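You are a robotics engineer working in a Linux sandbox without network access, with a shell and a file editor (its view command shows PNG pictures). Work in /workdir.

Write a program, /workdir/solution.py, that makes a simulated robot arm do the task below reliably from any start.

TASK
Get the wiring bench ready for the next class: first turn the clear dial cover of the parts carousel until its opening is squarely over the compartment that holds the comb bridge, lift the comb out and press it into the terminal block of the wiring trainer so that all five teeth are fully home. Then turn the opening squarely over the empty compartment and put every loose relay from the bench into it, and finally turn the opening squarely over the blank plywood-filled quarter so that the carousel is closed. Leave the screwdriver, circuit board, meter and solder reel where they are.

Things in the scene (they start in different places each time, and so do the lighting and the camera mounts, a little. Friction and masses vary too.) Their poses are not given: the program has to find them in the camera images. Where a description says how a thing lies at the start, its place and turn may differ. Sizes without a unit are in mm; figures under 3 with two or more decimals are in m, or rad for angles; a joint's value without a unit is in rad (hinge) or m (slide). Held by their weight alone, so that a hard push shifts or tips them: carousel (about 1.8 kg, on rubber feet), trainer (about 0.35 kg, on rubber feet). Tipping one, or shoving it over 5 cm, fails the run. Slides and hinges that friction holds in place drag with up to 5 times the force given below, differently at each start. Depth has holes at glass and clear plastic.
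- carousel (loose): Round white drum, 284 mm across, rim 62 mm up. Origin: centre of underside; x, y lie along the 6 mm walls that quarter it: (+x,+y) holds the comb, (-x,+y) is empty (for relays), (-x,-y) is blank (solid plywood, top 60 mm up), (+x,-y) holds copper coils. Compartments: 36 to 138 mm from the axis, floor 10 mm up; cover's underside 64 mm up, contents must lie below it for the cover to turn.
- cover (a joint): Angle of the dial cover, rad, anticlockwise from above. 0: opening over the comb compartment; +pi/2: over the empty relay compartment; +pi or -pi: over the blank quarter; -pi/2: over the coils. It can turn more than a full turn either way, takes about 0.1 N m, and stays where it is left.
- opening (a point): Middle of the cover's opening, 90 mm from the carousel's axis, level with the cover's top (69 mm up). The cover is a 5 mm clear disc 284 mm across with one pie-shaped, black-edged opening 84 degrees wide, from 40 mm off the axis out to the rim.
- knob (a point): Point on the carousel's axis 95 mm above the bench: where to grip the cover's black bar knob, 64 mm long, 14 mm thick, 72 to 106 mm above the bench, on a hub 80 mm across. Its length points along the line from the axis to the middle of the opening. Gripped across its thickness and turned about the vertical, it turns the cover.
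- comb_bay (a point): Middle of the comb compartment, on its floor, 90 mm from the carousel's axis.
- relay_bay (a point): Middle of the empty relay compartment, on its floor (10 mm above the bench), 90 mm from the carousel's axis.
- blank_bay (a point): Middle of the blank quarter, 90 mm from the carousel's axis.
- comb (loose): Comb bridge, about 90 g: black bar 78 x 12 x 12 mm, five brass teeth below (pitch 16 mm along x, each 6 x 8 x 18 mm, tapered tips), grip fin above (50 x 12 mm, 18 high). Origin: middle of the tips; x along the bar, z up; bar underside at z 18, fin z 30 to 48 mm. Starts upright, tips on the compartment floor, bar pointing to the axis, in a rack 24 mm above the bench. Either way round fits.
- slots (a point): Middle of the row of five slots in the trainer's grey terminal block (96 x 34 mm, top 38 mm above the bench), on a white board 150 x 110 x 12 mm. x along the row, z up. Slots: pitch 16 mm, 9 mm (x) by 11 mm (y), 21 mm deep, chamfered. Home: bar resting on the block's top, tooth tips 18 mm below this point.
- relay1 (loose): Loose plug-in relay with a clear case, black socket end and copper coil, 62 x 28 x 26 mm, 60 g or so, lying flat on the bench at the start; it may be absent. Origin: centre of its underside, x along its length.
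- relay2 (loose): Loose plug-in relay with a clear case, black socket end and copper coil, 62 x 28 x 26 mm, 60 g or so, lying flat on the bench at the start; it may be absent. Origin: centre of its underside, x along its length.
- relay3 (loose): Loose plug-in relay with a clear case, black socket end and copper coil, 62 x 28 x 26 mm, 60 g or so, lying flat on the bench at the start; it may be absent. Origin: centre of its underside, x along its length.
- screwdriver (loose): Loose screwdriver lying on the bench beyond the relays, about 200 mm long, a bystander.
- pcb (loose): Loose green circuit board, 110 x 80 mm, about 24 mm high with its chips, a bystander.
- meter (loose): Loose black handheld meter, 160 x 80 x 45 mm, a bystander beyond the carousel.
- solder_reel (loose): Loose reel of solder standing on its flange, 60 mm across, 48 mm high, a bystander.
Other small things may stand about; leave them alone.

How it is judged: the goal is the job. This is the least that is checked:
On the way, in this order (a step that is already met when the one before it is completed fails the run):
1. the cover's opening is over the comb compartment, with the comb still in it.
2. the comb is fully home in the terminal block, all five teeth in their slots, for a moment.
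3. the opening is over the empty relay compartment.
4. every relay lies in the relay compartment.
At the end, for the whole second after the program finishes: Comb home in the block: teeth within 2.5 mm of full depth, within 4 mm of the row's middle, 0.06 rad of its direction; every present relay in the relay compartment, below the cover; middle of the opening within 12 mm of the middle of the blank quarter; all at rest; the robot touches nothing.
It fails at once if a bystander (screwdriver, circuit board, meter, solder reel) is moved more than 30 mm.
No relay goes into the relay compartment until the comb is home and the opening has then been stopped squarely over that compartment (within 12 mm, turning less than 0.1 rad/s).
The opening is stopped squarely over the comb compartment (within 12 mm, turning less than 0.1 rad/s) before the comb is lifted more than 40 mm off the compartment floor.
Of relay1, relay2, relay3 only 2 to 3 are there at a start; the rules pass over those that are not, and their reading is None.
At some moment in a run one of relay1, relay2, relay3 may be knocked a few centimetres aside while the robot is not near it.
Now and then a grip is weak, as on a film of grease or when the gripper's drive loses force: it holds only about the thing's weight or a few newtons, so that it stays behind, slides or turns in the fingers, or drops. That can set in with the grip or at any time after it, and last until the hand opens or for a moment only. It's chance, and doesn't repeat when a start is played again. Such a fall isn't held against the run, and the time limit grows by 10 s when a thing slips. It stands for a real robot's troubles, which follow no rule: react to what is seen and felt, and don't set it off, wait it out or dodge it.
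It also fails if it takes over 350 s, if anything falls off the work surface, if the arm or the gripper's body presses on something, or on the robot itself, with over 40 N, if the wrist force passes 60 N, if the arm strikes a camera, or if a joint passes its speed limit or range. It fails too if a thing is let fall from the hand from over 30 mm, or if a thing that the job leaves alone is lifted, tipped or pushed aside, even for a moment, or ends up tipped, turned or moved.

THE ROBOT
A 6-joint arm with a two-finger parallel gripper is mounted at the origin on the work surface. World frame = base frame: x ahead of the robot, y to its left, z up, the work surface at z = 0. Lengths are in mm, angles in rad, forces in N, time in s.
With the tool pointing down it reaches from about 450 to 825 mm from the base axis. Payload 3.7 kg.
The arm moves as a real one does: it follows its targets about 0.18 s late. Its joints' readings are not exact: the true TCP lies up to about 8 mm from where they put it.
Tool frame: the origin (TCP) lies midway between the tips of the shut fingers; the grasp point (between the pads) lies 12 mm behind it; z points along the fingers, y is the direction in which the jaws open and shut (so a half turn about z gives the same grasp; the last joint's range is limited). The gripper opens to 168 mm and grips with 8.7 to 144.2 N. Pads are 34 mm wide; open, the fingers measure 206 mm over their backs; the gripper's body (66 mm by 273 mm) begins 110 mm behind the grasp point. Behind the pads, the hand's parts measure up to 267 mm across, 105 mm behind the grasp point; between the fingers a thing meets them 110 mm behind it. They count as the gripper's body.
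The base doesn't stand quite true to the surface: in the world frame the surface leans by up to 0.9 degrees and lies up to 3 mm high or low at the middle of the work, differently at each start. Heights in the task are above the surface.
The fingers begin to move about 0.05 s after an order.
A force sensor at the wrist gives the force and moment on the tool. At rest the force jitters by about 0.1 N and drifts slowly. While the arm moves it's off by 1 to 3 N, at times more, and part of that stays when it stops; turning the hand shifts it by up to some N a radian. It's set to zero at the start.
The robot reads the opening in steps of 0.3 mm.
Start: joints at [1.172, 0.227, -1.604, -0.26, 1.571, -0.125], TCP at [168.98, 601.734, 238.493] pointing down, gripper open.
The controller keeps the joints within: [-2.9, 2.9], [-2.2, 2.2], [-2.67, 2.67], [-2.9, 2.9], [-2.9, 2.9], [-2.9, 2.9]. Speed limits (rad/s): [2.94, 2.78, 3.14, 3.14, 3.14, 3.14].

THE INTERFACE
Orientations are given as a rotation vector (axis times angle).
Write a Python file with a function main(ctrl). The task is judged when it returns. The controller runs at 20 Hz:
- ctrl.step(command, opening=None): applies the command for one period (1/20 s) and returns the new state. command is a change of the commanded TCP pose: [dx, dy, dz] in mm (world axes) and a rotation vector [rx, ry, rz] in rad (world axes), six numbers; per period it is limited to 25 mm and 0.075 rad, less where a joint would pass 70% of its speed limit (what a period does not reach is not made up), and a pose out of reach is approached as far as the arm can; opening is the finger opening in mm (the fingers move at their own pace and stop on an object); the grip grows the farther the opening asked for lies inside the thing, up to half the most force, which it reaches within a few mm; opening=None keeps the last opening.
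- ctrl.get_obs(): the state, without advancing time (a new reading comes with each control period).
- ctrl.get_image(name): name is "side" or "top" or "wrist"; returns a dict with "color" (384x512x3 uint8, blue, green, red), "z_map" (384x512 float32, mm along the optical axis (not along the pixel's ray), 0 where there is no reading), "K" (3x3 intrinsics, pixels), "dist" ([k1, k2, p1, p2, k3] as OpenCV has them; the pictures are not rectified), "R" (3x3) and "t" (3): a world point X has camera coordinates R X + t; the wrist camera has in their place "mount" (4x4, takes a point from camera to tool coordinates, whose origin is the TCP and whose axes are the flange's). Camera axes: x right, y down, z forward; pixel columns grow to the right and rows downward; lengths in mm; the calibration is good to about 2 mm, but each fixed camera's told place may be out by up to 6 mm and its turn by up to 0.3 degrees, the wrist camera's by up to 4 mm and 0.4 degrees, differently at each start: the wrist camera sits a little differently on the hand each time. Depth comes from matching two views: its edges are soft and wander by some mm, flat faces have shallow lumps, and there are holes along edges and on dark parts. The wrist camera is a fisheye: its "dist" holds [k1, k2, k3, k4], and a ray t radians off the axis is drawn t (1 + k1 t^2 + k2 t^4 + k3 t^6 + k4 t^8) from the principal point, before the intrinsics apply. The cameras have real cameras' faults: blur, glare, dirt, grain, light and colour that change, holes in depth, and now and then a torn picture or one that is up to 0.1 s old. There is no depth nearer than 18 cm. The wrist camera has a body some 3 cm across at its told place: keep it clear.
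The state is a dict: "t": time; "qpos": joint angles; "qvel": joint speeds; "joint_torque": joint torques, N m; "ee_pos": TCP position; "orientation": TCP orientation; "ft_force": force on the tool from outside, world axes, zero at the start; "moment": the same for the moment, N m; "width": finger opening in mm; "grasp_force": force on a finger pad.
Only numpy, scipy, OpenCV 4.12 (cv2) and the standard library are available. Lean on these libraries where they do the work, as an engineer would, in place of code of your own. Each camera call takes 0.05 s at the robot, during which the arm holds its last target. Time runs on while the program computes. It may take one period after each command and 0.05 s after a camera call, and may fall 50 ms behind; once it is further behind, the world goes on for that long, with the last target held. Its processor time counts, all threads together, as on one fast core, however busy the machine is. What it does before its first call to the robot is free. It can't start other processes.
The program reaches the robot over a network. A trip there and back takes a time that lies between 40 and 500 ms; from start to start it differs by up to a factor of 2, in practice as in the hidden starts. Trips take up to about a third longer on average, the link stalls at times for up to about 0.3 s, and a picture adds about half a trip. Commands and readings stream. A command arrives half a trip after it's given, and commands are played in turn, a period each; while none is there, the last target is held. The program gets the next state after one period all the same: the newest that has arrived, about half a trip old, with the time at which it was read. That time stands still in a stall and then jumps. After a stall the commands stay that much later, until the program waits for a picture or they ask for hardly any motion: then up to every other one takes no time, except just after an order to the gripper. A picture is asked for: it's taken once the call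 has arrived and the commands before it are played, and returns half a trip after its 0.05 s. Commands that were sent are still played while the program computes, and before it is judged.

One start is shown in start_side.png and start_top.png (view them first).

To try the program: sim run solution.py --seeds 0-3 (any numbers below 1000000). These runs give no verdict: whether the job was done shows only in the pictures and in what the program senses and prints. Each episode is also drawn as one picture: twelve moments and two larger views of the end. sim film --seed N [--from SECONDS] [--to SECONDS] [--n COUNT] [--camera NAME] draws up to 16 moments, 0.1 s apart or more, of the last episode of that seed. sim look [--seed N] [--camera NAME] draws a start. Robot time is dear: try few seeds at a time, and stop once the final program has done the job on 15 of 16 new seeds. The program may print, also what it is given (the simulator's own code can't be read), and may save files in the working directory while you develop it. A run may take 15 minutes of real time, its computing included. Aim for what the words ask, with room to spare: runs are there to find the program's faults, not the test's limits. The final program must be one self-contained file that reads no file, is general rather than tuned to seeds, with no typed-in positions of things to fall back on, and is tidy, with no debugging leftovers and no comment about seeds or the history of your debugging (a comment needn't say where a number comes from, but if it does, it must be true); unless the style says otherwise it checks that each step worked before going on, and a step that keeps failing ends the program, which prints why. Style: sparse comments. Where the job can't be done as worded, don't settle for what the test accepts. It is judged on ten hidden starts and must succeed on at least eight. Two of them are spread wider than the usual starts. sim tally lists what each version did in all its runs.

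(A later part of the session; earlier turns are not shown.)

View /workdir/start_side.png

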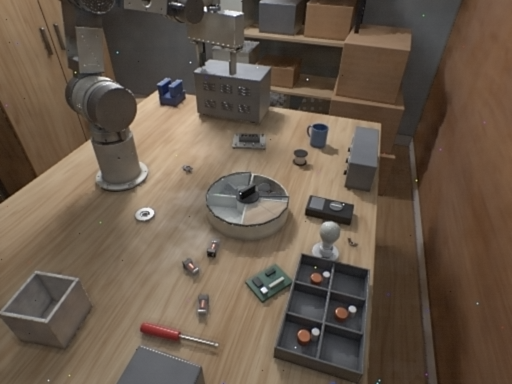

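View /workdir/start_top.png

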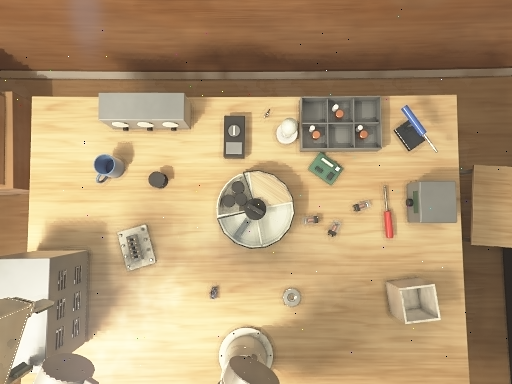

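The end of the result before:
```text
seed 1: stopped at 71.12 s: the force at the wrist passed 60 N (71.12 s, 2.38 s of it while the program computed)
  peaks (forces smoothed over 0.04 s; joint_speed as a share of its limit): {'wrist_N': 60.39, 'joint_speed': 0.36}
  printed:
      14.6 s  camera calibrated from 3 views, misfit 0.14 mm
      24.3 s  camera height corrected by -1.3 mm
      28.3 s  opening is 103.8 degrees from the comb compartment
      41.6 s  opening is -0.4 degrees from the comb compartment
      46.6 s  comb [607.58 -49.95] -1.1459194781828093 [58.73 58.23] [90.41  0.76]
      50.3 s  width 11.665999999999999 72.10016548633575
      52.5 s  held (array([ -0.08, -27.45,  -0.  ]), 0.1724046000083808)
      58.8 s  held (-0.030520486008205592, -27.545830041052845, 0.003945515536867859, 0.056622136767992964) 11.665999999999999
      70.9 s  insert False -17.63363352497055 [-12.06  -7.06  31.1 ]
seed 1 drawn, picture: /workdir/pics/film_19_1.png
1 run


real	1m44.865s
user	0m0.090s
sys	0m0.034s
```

```bash
cd /workdir; ls d/r*; f=$(ls d/r_* 2>/dev/null); [ -n "$f" ] && mv $f d/run1.pkl; python3 - <<'E'
exec(open('lib.py').read())
V,L=load(1); sheet(1)
for r in L[(L[:,0]>62)][::3]: print(r[0].round(2),r[3].round(2),(r[4:7]-r[1:4]).round(2),r[7:10].round(1))
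print()
for r in L[(L[:,0]>19)&(L[:,0]<24)][::3]: print(r[0].round(2),r[3].round(2),(r[4:7]-r[1:4]).round(2),r[7:10].round(1))
E
```

```text
d/run1.pkl
62.01 65.24 [0.   0.   0.01] [-0.6  0.2 -0.2]
62.12 65.23 [0.01 0.01 0.02] [-0.8  0.1 -0.4]
62.31 65.22 [0.01 0.01 0.02] [-0.6  0.1 -0.2]
62.4 65.22 [0.01 0.01 0.03] [-0.7 -0.2 -0.4]
62.57 65.22 [0.02 0.01 0.03] [-0.8  0.  -0.3]
62.72 65.22 [-0.03  0.   -1.5 ] [-0.6  0.1 -0.2]
62.9 65.22 [-0.03  0.   -1.51] [-0.6 -0.  -0.2]
63.06 65.22 [-0.11 -0.05 -1.5 ] [-0.9  0.1 -0.2]
63.2 64.08 [ 0.    0.02 -0.86] [-0.3  0.2 -0.4]
63.34 63.47 [ 0.12  0.11 -1.48] [-0.3  0.1 -0.5]
63.5 63.56 [ 0.02  0.05 -1.59] [-0.6  0.1 -0.4]
63.58 63.65 [-0.11 -0.03 -1.68] [-0.4  0.1 -0.3]
63.78 62.34 [-0.02  0.04 -1.26] [-0.2  0.1 -0.5]
63.96 61.85 [ 0.03  0.07 -1.51] [-0.4  0.4 -0.4]
64.1 61.89 [-0.02  0.04 -1.55] [-0.3  0.2 -0.5]
64.26 61.64 [-0.22 -0.08 -1.29] [-0.5 -0.  -0.3]
64.39 60.52 [ 0.02  0.08 -1.26] [-0.7  0.1  0. ]
64.56 60.24 [-0.    0.07 -1.57] [-0.4 -0.4  0.2]
64.68 60.31 [-0.1   0.05 -1.64] [-0.3  0.1  0.2]
64.86 59.62 [-0.15  0.03 -1.14] [-0.6  0.4  0.4]
65.01 58.66 [ 0.04  0.15 -1.2 ] [-0.4  0.3 -0.2]
65.14 58.6 [-0.04  0.11 -1.56] [-0.4  0.3 -0.2]
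65.3 58.62 [-0.21  0.   -1.58] [-0.4  0.5  0.2]
65.43 57.83 [-0.13  0.06 -1.13] [-0.3  0.4 -0.2]
65.61 56.92 [ 0.03  0.17 -1.19] [-0.6  0.4 -0.3]
65.68 56.94 [-0.03  0.13 -1.52] [-0.6  0.7 -0.1]
65.9 56.9 [-0.22  0.02 -1.49] [-0.6  0.2 -0.3]
66.03 56.15 [-0.12  0.09 -1.16] [-0.6 -0.1 -0.3]
66.18 55.33 [ 0.02  0.18 -1.4 ] [-0.6  0.1 -0.5]
66.34 55.35 [-0.08  0.12 -1.56] [-0.6  0.1 -0.1]
66.47 55.32 [-0.22  0.03 -1.54] [-0.6  0.1 -0.1]
66.66 54.08 [-0.04  0.15 -1.01] [-0.6  0.3 -0.4]
66.81 53.66 [-0.02  0.17 -1.48] [-0.7  0.5 -0.7]
66.95 53.73 [-0.1   0.12 -1.57] [-0.6  0.2 -0.7]
67.11 53.41 [-0.27  0.02 -1.25] [-0.6  0.5 -0.2]
67.24 52.28 [ 0.01  0.16 -1.12] [-0.6  0.1 -0.5]
67.4 52.04 [ 0.02  0.08 -1.54] [-0.6  0.2 -0.4]
67.55 52.14 [-0.11  0.   -1.64] [-0.7  0.  -0.3]
67.71 51.48 [-0.15 -0.02 -1.12] [-0.4  0.  -0.4]
67.86 50.43 [ 0.09  0.13 -1.02] [-0.5  0.1 -0.3]
67.99 50.4 [-0.    0.08 -1.56] [-0.3  0.3 -0.3]
68.16 50.46 [-0.19 -0.03 -1.63] [-0.2  0.4 -0.2]
68.31 49.62 [-0.12  0.02 -1.12] [-0.4  0.4 -0.4]
68.43 48.77 [ 0.07  0.14 -1.4 ] [-0.3  0.3 -0.6]
68.59 48.74 [ 0.    0.05 -1.56] [-0.3  0.2 -0.2]
68.74 48.77 [-0.16 -0.11 -1.59] [-0.4  0.2 -0.2]
68.91 47.59 [ 0.04 -0.01 -1.01] [-0.6 -0.  -0.5]
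69.01 47.09 [ 0.13  0.05 -1.48] [-0.7 -0.1 -0.4]
69.18 47.11 [ 0.02 -0.01 -1.56] [-0.6  0.1 -0.1]
69.36 46.88 [-0.17 -0.12 -1.33] [-1.  -0.5  0.3]
69.48 45.82 [ 0.06  0.03 -1.1 ] [-0.8 -0.  -0.3]
69.66 45.45 [ 0.06  0.03 -1.53] [-0.7  0.1 -0.2]
69.81 45.55 [-0.1  -0.06 -1.63] [-0.7 -0.  -0.4]
69.96 44.91 [-0.1  -0.06 -1.15] [-0.6  0.4 -0. ]
70.11 44.61 [-0.55 -0.33 -2.09] [-2.6 -1.2 10. ]
70.25 44.61 [-0.64 -0.38 -2.17] [-2.3 -1.   9. ]
70.4 44.6 [-0.83 -0.5  -2.16] [-2.9 -1.2 10.5]
70.53 44.52 [-1.47 -0.94 -2.59] [-4.3 -2.5 21.1]
70.69 44.48 [-1.72 -1.12 -3.24] [-8.7 -4.9 26.8]
70.86 44.48 [-1.75 -1.13 -3.24] [-9.8 -5.6 27.4]

19.02 43.59 [ 0.06  0.   -1.  ] [0.4 0.  0. ]
19.22 43.65 [-0.01 -0.04 -1.06] [ 0.4 -0.2  0.1]
19.37 43.45 [-0.18 -0.14 -0.86] [ 0.6 -0.1  0.1]
19.51 42.64 [ 0.05  0.01 -0.82] [ 0.5  0.  -0. ]
19.59 42.55 [ 0.04  0.01 -1.  ] [ 0.4 -0.2 -0.1]
19.82 42.64 [-0.09 -0.07 -1.1 ] [ 0.4 -0.1  0.1]
19.97 42.16 [-0.11 -0.09 -0.71] [0.4 0.2 0.1]
20.11 41.53 [ 0.05  0.02 -0.9 ] [ 0.2  0.1 -0.2]
20.23 41.54 [-0.01 -0.01 -1.04] [ 0.3  0.3 -0.2]
20.42 41.6 [-0.16 -0.1  -1.1 ] [ 0.4  0.3 -0.2]
20.52 41.18 [-0.13 -0.08 -0.72] [0.5 0.3 0. ]
20.72 40.46 [ 0.03  0.03 -0.95] [ 0.4 -0.2  0.1]
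20.86 40.51 [-0.03 -0.01 -1.05] [ 0.3 -0.3  0.1]
20.97 40.55 [-0.09 -0.05 -1.09] [ 0.4 -0.1  0.3]
21.17 39.73 [-0.03 -0.   -0.67] [ 0.5 -0.  -0.1]
21.32 39.41 [ 0.01  0.03 -1.01] [ 0.4 -0.1  0.2]
21.39 39.44 [-0.02  0.01 -1.04] [0.5 0.  0.1]
21.61 39.4 [-0.23 -0.12 -1.  ] [0.5 0.  0.5]
21.75 38.58 [-0.01  0.02 -0.84] [0.5 0.2 0.1]
21.92 38.4 [-0.03  0.02 -1.03] [0.5 0.4 0.3]
22.05 38.45 [-0.09 -0.02 -1.08] [0.6 0.1 0.1]
22.18 38.18 [-0.18 -0.08 -0.81] [0.5 0.6 0.3]
22.37 37.37 [ 0.08 -0.02 -0.84] [0.4 0.5 0.2]
22.51 37.38 [ 0.02 -0.06 -1.05] [0.4 0.4 0.3]
22.67 37.43 [-0.07 -0.12 -1.1 ] [0.5 0.3 0.3]
22.82 36.87 [-0.07 -0.11 -0.72] [0.6 0.3 0.4]
22.95 36.29 [ 0.09 -0.01 -0.83] [0.7 0.8 0.4]
23.12 36.32 [ 0.02 -0.05 -1.07] [0.6 0.7 0.5]
23.25 36.36 [-0.14 -0.14 -1.11] [0.5 0.6 0.6]
23.35 35.99 [-0.1  -0.12 -0.89] [0.3 0.5 0.6]
23.57 35.35 [-0.   -0.04 -0.56] [-4.1 -2.1  7.4]
23.7 35.36 [ 0.17 -0.03  5.99] [-3.7 -1.9  7. ]
23.87 35.32 [ 0.69 -0.02 26.94] [-8.  -4.7 13.7]
```

View /workdir/m.png

```bash
cd /workdir; python3 - <<'E'
exec(open('lib.py').read())
V,L=load(1)
for r in L[(L[:,0]>30)&(L[:,0]<40)][::4]: print(r[0].round(2),r[1:4].round(1),(r[4:7]-r[1:4]).round(2),r[7:10].round(1),r[12:16].round(2))
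I=[]
for v in V[-4:]: I+=[v.color[100:310,136:376],hcol(v,v.b,30,140)[100:310,136:376]]
cv2.imwrite('m2.png',cv2.resize(tile(I,4),None,fx=2,fy=2,interpolation=cv2.INTER_CUBIC))
E
```

View /workdir/m2.png

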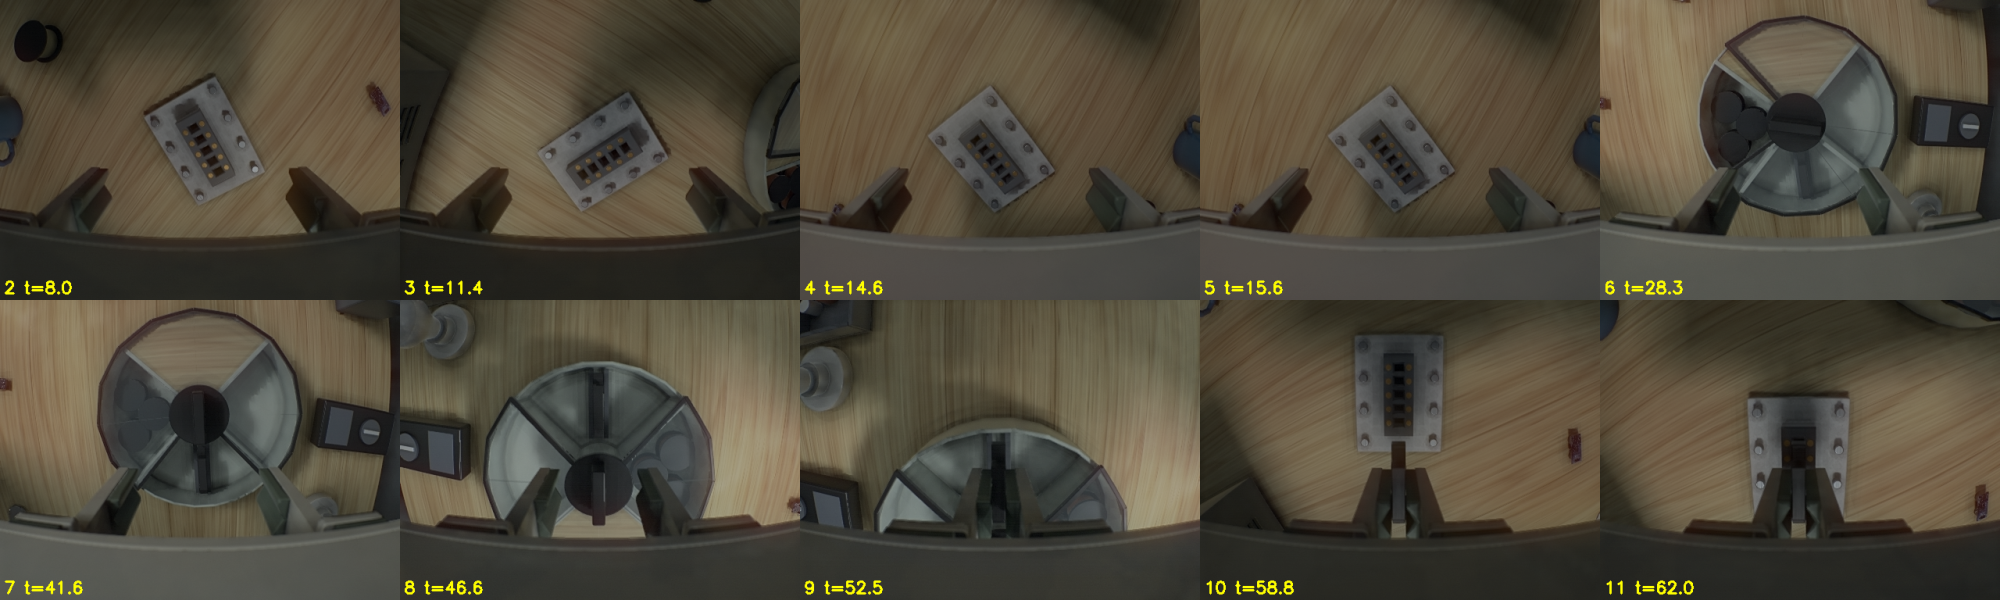

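```text
30.02 [609.5  24.2 144.8] [ -1.43  12.87 -23.12] [0.3 0.1 0.1] [-0.   35.92  0.   -0.14]
30.23 [609.2  29.1 135.1] [ -1.21   9.58 -16.59] [-0.5  0.2  0.3] [ 0.01 35.92  0.   -0.22]
30.43 [608.7  33.5 126.3] [-0.77  5.26 -8.19] [ 0.7  0.1 -0. ] [-0.01 35.92  0.   -0.22]
30.6 [608.3  36.2 120.9] [-0.48  2.65 -8.72] [ 0.1  0.4 -0.1] [-0.01 35.92  0.   -0.22]
30.77 [608.2  37.3 118.9] [ -0.78   1.6  -21.5 ] [-0.9  0.6 -0.3] [ 0.   35.92  0.   -0.22]
31.02 [608.5  38.2 115.6] [ -1.39   0.78 -33.02] [-0.5 -0.1  0.1] [-0.   35.92  0.   -0.22]
31.24 [607.7  38.6 101.9] [ -0.76   0.45 -25.21] [-0.6  0.3  0.8] [ 0.   35.92  0.   -0.22]
31.42 [606.6  38.8  87.3] [  0.29   0.26 -10.86] [-0.8 -0.   0.6] [ 0.   35.92  0.   -0.22]
31.61 [606.6  38.9  78.9] [ 0.29  0.18 -2.52] [-0.7  0.2 -0.3] [ 0.   35.92  0.   -0.22]
31.79 [607.   38.9  76.9] [-0.04  0.17 -0.48] [-0.8  0.3  0. ] [-0.   35.92  0.   -0.22]
32.02 [607.2  38.9  76.9] [-0.27  0.18 -0.53] [-0.7  0.6  0. ] [ 0.   35.92  0.   -0.22]
32.21 [607.   38.9  76.5] [-0.08  0.17 -0.14] [-0.9  0.3  0.1] [-0.   35.92  0.   -0.22]
32.42 [607.   38.9  76.4] [-0.04  0.16 -0.03] [-0.8  0.4  0.2] [-0.   35.92  0.   -0.22]
32.64 [606.9  38.9  76.4] [-0.02  0.16 -0.  ] [-0.7  0.4  0.1] [-0.01 20.26  0.   -0.22]
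32.82 [607.   39.   76.4] [-0.03  0.1   0.  ] [-0.7 -0.1  0.4] [ 0.22 13.82 72.08 -0.22]
33.03 [607.   39.   76.4] [-0.03  0.1   0.  ] [-0.7 -0.4  0.2] [ 0.22 13.82 72.08 -0.22]
33.24 [607.   39.   76.4] [-0.03  0.1   0.  ] [-0.9 -0.3  0.3] [ 0.22 13.82 72.09 -0.22]
33.4 [607.   38.9  76.4] [-0.03  0.11  0.  ] [-1.  -0.3  0.4] [ 0.21 13.82 72.08 -0.22]
33.64 [607.   38.9  76.4] [-0.03  0.11  0.  ] [-0.9 -0.3  0.5] [ 0.22 13.82 72.09 -0.21]
33.83 [607.   38.9  76.4] [-0.03  0.11  0.  ] [-0.8 -0.2  0.2] [ 0.22 13.82 72.09 -0.16]
34.01 [607.   39.   76.4] [-0.03  0.1   0.01] [-0.6 -0.4  0.2] [-0.41 13.82 72.12 -0.09]
34.23 [607.   38.9  76.4] [-0.03  0.12  0.  ] [-0.7 -1.1  0.6] [-0.4  13.82 72.12  0.01]
34.43 [606.9  38.9  76.4] [-0.02  0.12  0.01] [-0.7 -1.7  0.3] [-0.41 13.82 72.12  0.13]
34.63 [606.9  38.9  76.4] [-0.02  0.14  0.  ] [-0.5 -1.7  1.2] [-0.41 13.82 72.12  0.27]
34.83 [606.9  38.8  76.4] [-0.02  0.15  0.  ] [ 0.4 -2.3 -0.4] [-0.4  13.82 72.12  0.42]
35.03 [607.   38.7  76.4] [-0.01  0.14  0.  ] [ 2.1 -3.1 -1.3] [-0.4  13.82 72.12  0.58]
35.22 [607.   38.7  76.4] [0.05 0.11 0.  ] [ 1.8 -3.3 -0.7] [-0.41 13.82 72.12  0.74]
35.43 [607.   38.6  76.4] [ 0.13  0.09 -0.01] [ 4.5 -2.8 -2.4] [-0.41 13.82 72.12  0.91]
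35.62 [607.1  38.5  76.4] [ 0.26  0.05 -0.  ] [ 5.  -4.  -2.1] [-0.4  13.82 72.12  1.06]
35.82 [607.1  38.5  76.4] [ 0.42 -0.03 -0.  ] [ 6.5 -4.  -1.9] [-0.41 13.82 72.12  1.2 ]
36.0 [607.2  38.4  76.4] [ 0.63 -0.12  0.01] [ 6.4 -4.4 -0.1] [-0.4  13.82 72.12  1.33]
36.22 [607.3  38.4  76.4] [ 0.73 -0.2   0.03] [ 2.5 -3.   2.4] [-0.4  13.82 72.12  1.43]
36.44 [607.4  38.3  76.3] [ 0.62 -0.27  0.06] [-5.  -3.   8.1] [-0.41 13.82 72.12  1.51]
36.64 [607.5  38.3  76.3] [ 0.35 -0.32  0.08] [-9.2 -2.  11.6] [-0.4  13.82 72.12  1.56]
36.83 [607.5  38.3  76.3] [-0.03 -0.34  0.07] [-9.8 -1.3 11.4] [-0.4  13.82 72.12  1.59]
37.03 [607.6  38.3  76.3] [-0.36 -0.35  0.07] [-6.7 -1.  10.6] [-0.4  13.82 72.12  1.59]
37.24 [607.6  38.3  76.3] [-0.56 -0.34  0.06] [-5.2 -0.4  9.5] [-0.39 13.82 72.12  1.59]
37.42 [607.6  38.3  76.3] [-0.6  -0.35  0.07] [-4.   0.1  9.9] [-0.39 13.82 72.12  1.59]
37.62 [607.6  38.3  76.3] [-0.57 -0.35  0.04] [ 1.6 -0.3  5.4] [-0.4  13.82 72.12  1.59]
37.81 [607.5  38.3  76.4] [-0.53 -0.35  0.02] [7.5 0.3 0.7] [-0.37 13.82 72.11  1.59]
38.03 [607.5  38.3  76.4] [-0.52 -0.35  0.01] [ 8.7  0.6 -0.9] [-0.34 13.82 72.11  1.59]
38.23 [606.8  38.4  75.8] [ 0.16 -0.39  0.59] [ 0.7  0.3 -0.3] [-0.01 23.33  0.    1.59]
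38.41 [606.6  38.2  75.8] [ 0.36 -0.2   0.71] [0.9 0.1 0.1] [-0.01 35.61  0.    1.59]
38.59 [606.7  38.   76.1] [ 0.64 -0.1  14.61] [ 0.8  0.1 -0. ] [-0.   35.92  0.    1.59]
38.83 [606.5  37.9  76.1] [ 1.37 -0.23 38.48] [0.9 0.1 0.1] [-0.01 35.92  0.    1.59]
38.92 [605.6  38.   76.4] [ 2.4  -0.31 42.08] [ 0.2  0.2 -1.2] [-0.01 35.92  0.    1.59]
39.17 [607.6  37.7 100.6] [ 0.72 -0.14 29.65] [0.2 0.4 1.5] [-0.   35.92  0.    1.59]
39.44 [607.2  37.7 110.2] [ 1.9  -0.37 51.57] [-0.4  0.4 -1.2] [-0.   35.92  0.    1.59]
39.63 [608.1  37.5 117. ] [ 1.54 -0.3  68.5 ] [0.7 0.  1. ] [-0.   42.37  0.    1.59]
39.81 [607.3  37.6 120.9] [ 2.36 -0.49 67.53] [ 0.2  0.8 -1. ] [-0.   68.15  0.    1.59]
```

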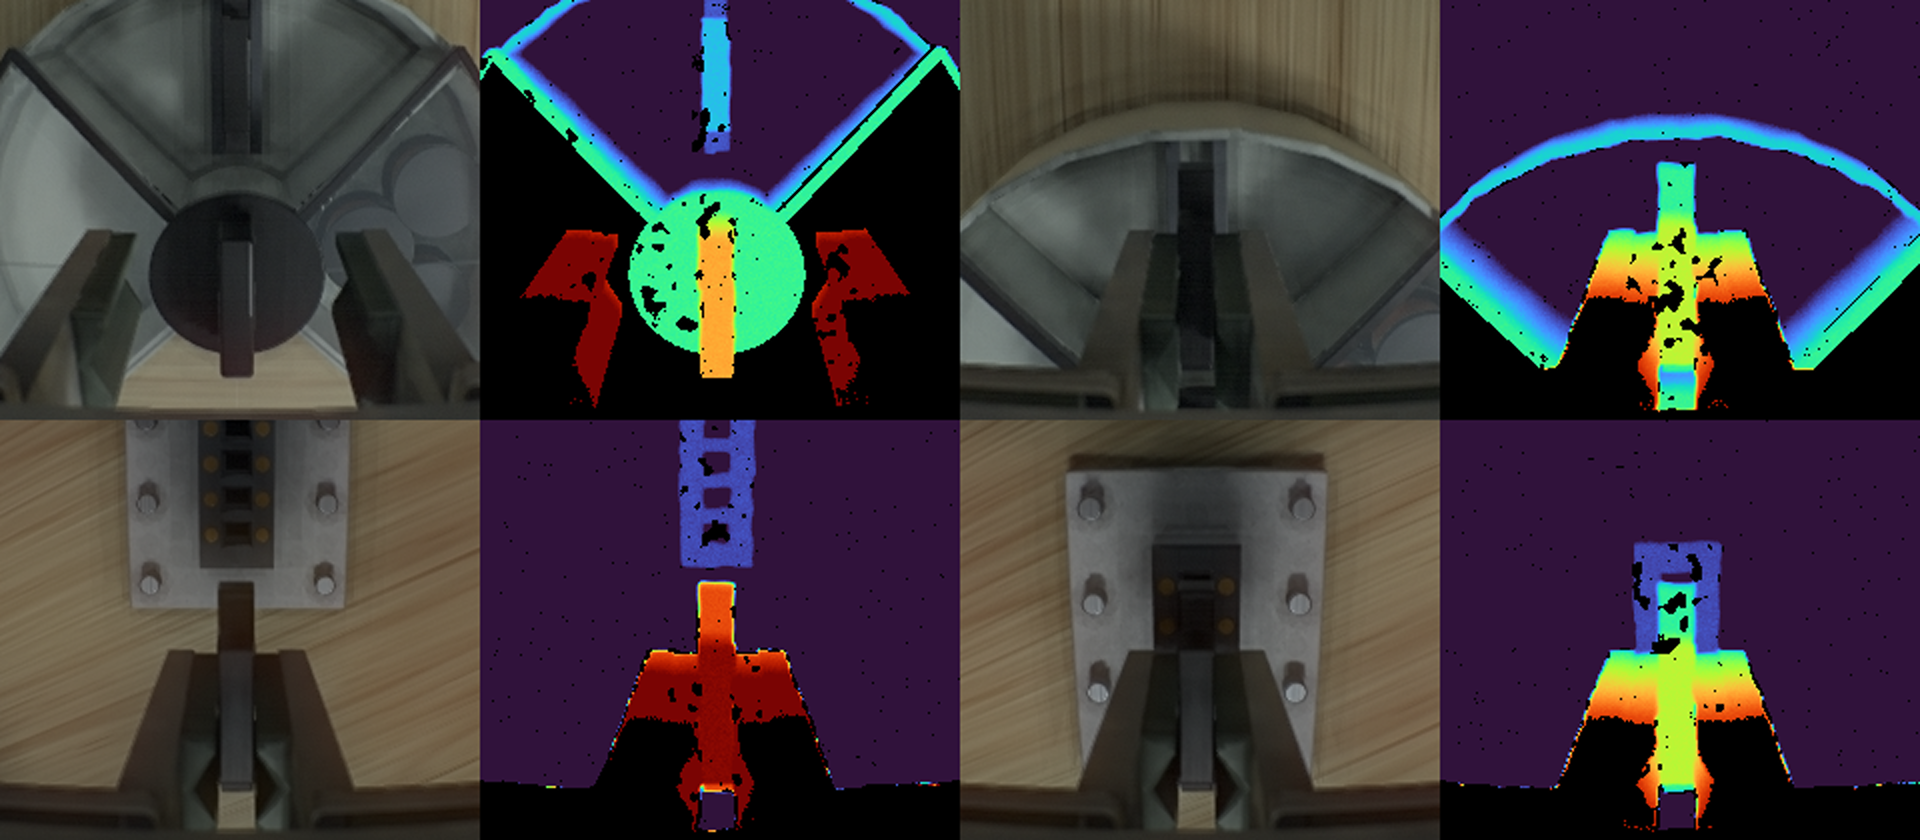

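```bash
cd /workdir; python3 - <<'E'
exec(open('lib.py').read())
D=pickle.load(open('d/start3.pkl','rb')); top=View('top',D['top'][0]); b=Bench.fit(top.cloud()[::3,::3])
g=Grid((450,0),850,5); h=np.nan_to_num(g.heights(top,b)); lab,n=ndimage.label(h>18)
for i in range(1,n+1):
    m=lab==i
    if m.sum()>15: print(g.xy[m].min(0),g.xy[m].max(0),np.percentile(h[m],95).round())
V,L=load(1)
q=L[:,13]; i=np.where(np.diff(q)!=0)[0]; print(np.abs(np.diff(q)/np.maximum(np.diff(L[:,0]),0.04)).max())
v=V[8]; I=[gridl(ortho(v,v.b,v.job['axis']+90*unit(v.job['blank']+PI),80,0.25,h,p,a=v.job['blank']+PI),0.25) for h,p in((24,v.color*2),(24,hcol(v,v.b,5,65)),(70,hcol(v,v.b,55,80)))]
cv2.imwrite('m.png',tile(I,3))
E
```

View /workdir/m.png

```text
[ 480. -750.] [ 640. -600.] 104.0
[ 790. -690.] [ 910. -570.] 91.0
[ 145. -675.] [ 280. -530.] 115.0
[ 420. -540.] [ 515. -525.] 31.0
[ 760. -525.] [ 965. -215.] 42.0
[ 760. -465.] [ 800. -405.] 41.0
[ 890. -380.] [ 920. -350.] 36.0
[ 920. -360.] [ 940. -340.] 36.0
[ 915. -340.] [ 970. -280.] 41.0
[ 810. -290.] [ 835. -265.] 33.0
[ 790. -200.] [ 860. -130.] 137.0
[ -10. -105.] [115.  90.] 316.0
[425. -95.] [625.  90.] 95.0
[660. -65.] [690. -30.] 64.0
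[740.  45.] [915. 175.] 44.0
[645. 145.] [685. 175.] 73.0
[840. 205.] [960. 515.] 124.0
[165. 270.] [240. 395.] 558.0
[660. 295.] [725. 350.] 52.0
[380. 340.] [490. 425.] 41.0
[665. 455.] [740. 540.] 78.0
[145. 470.] [170. 515.] 511.0
[640. 525.] [675. 540.] 56.0
[ 45. 530.] [395. 790.] 373.0
159.64000000000934
```

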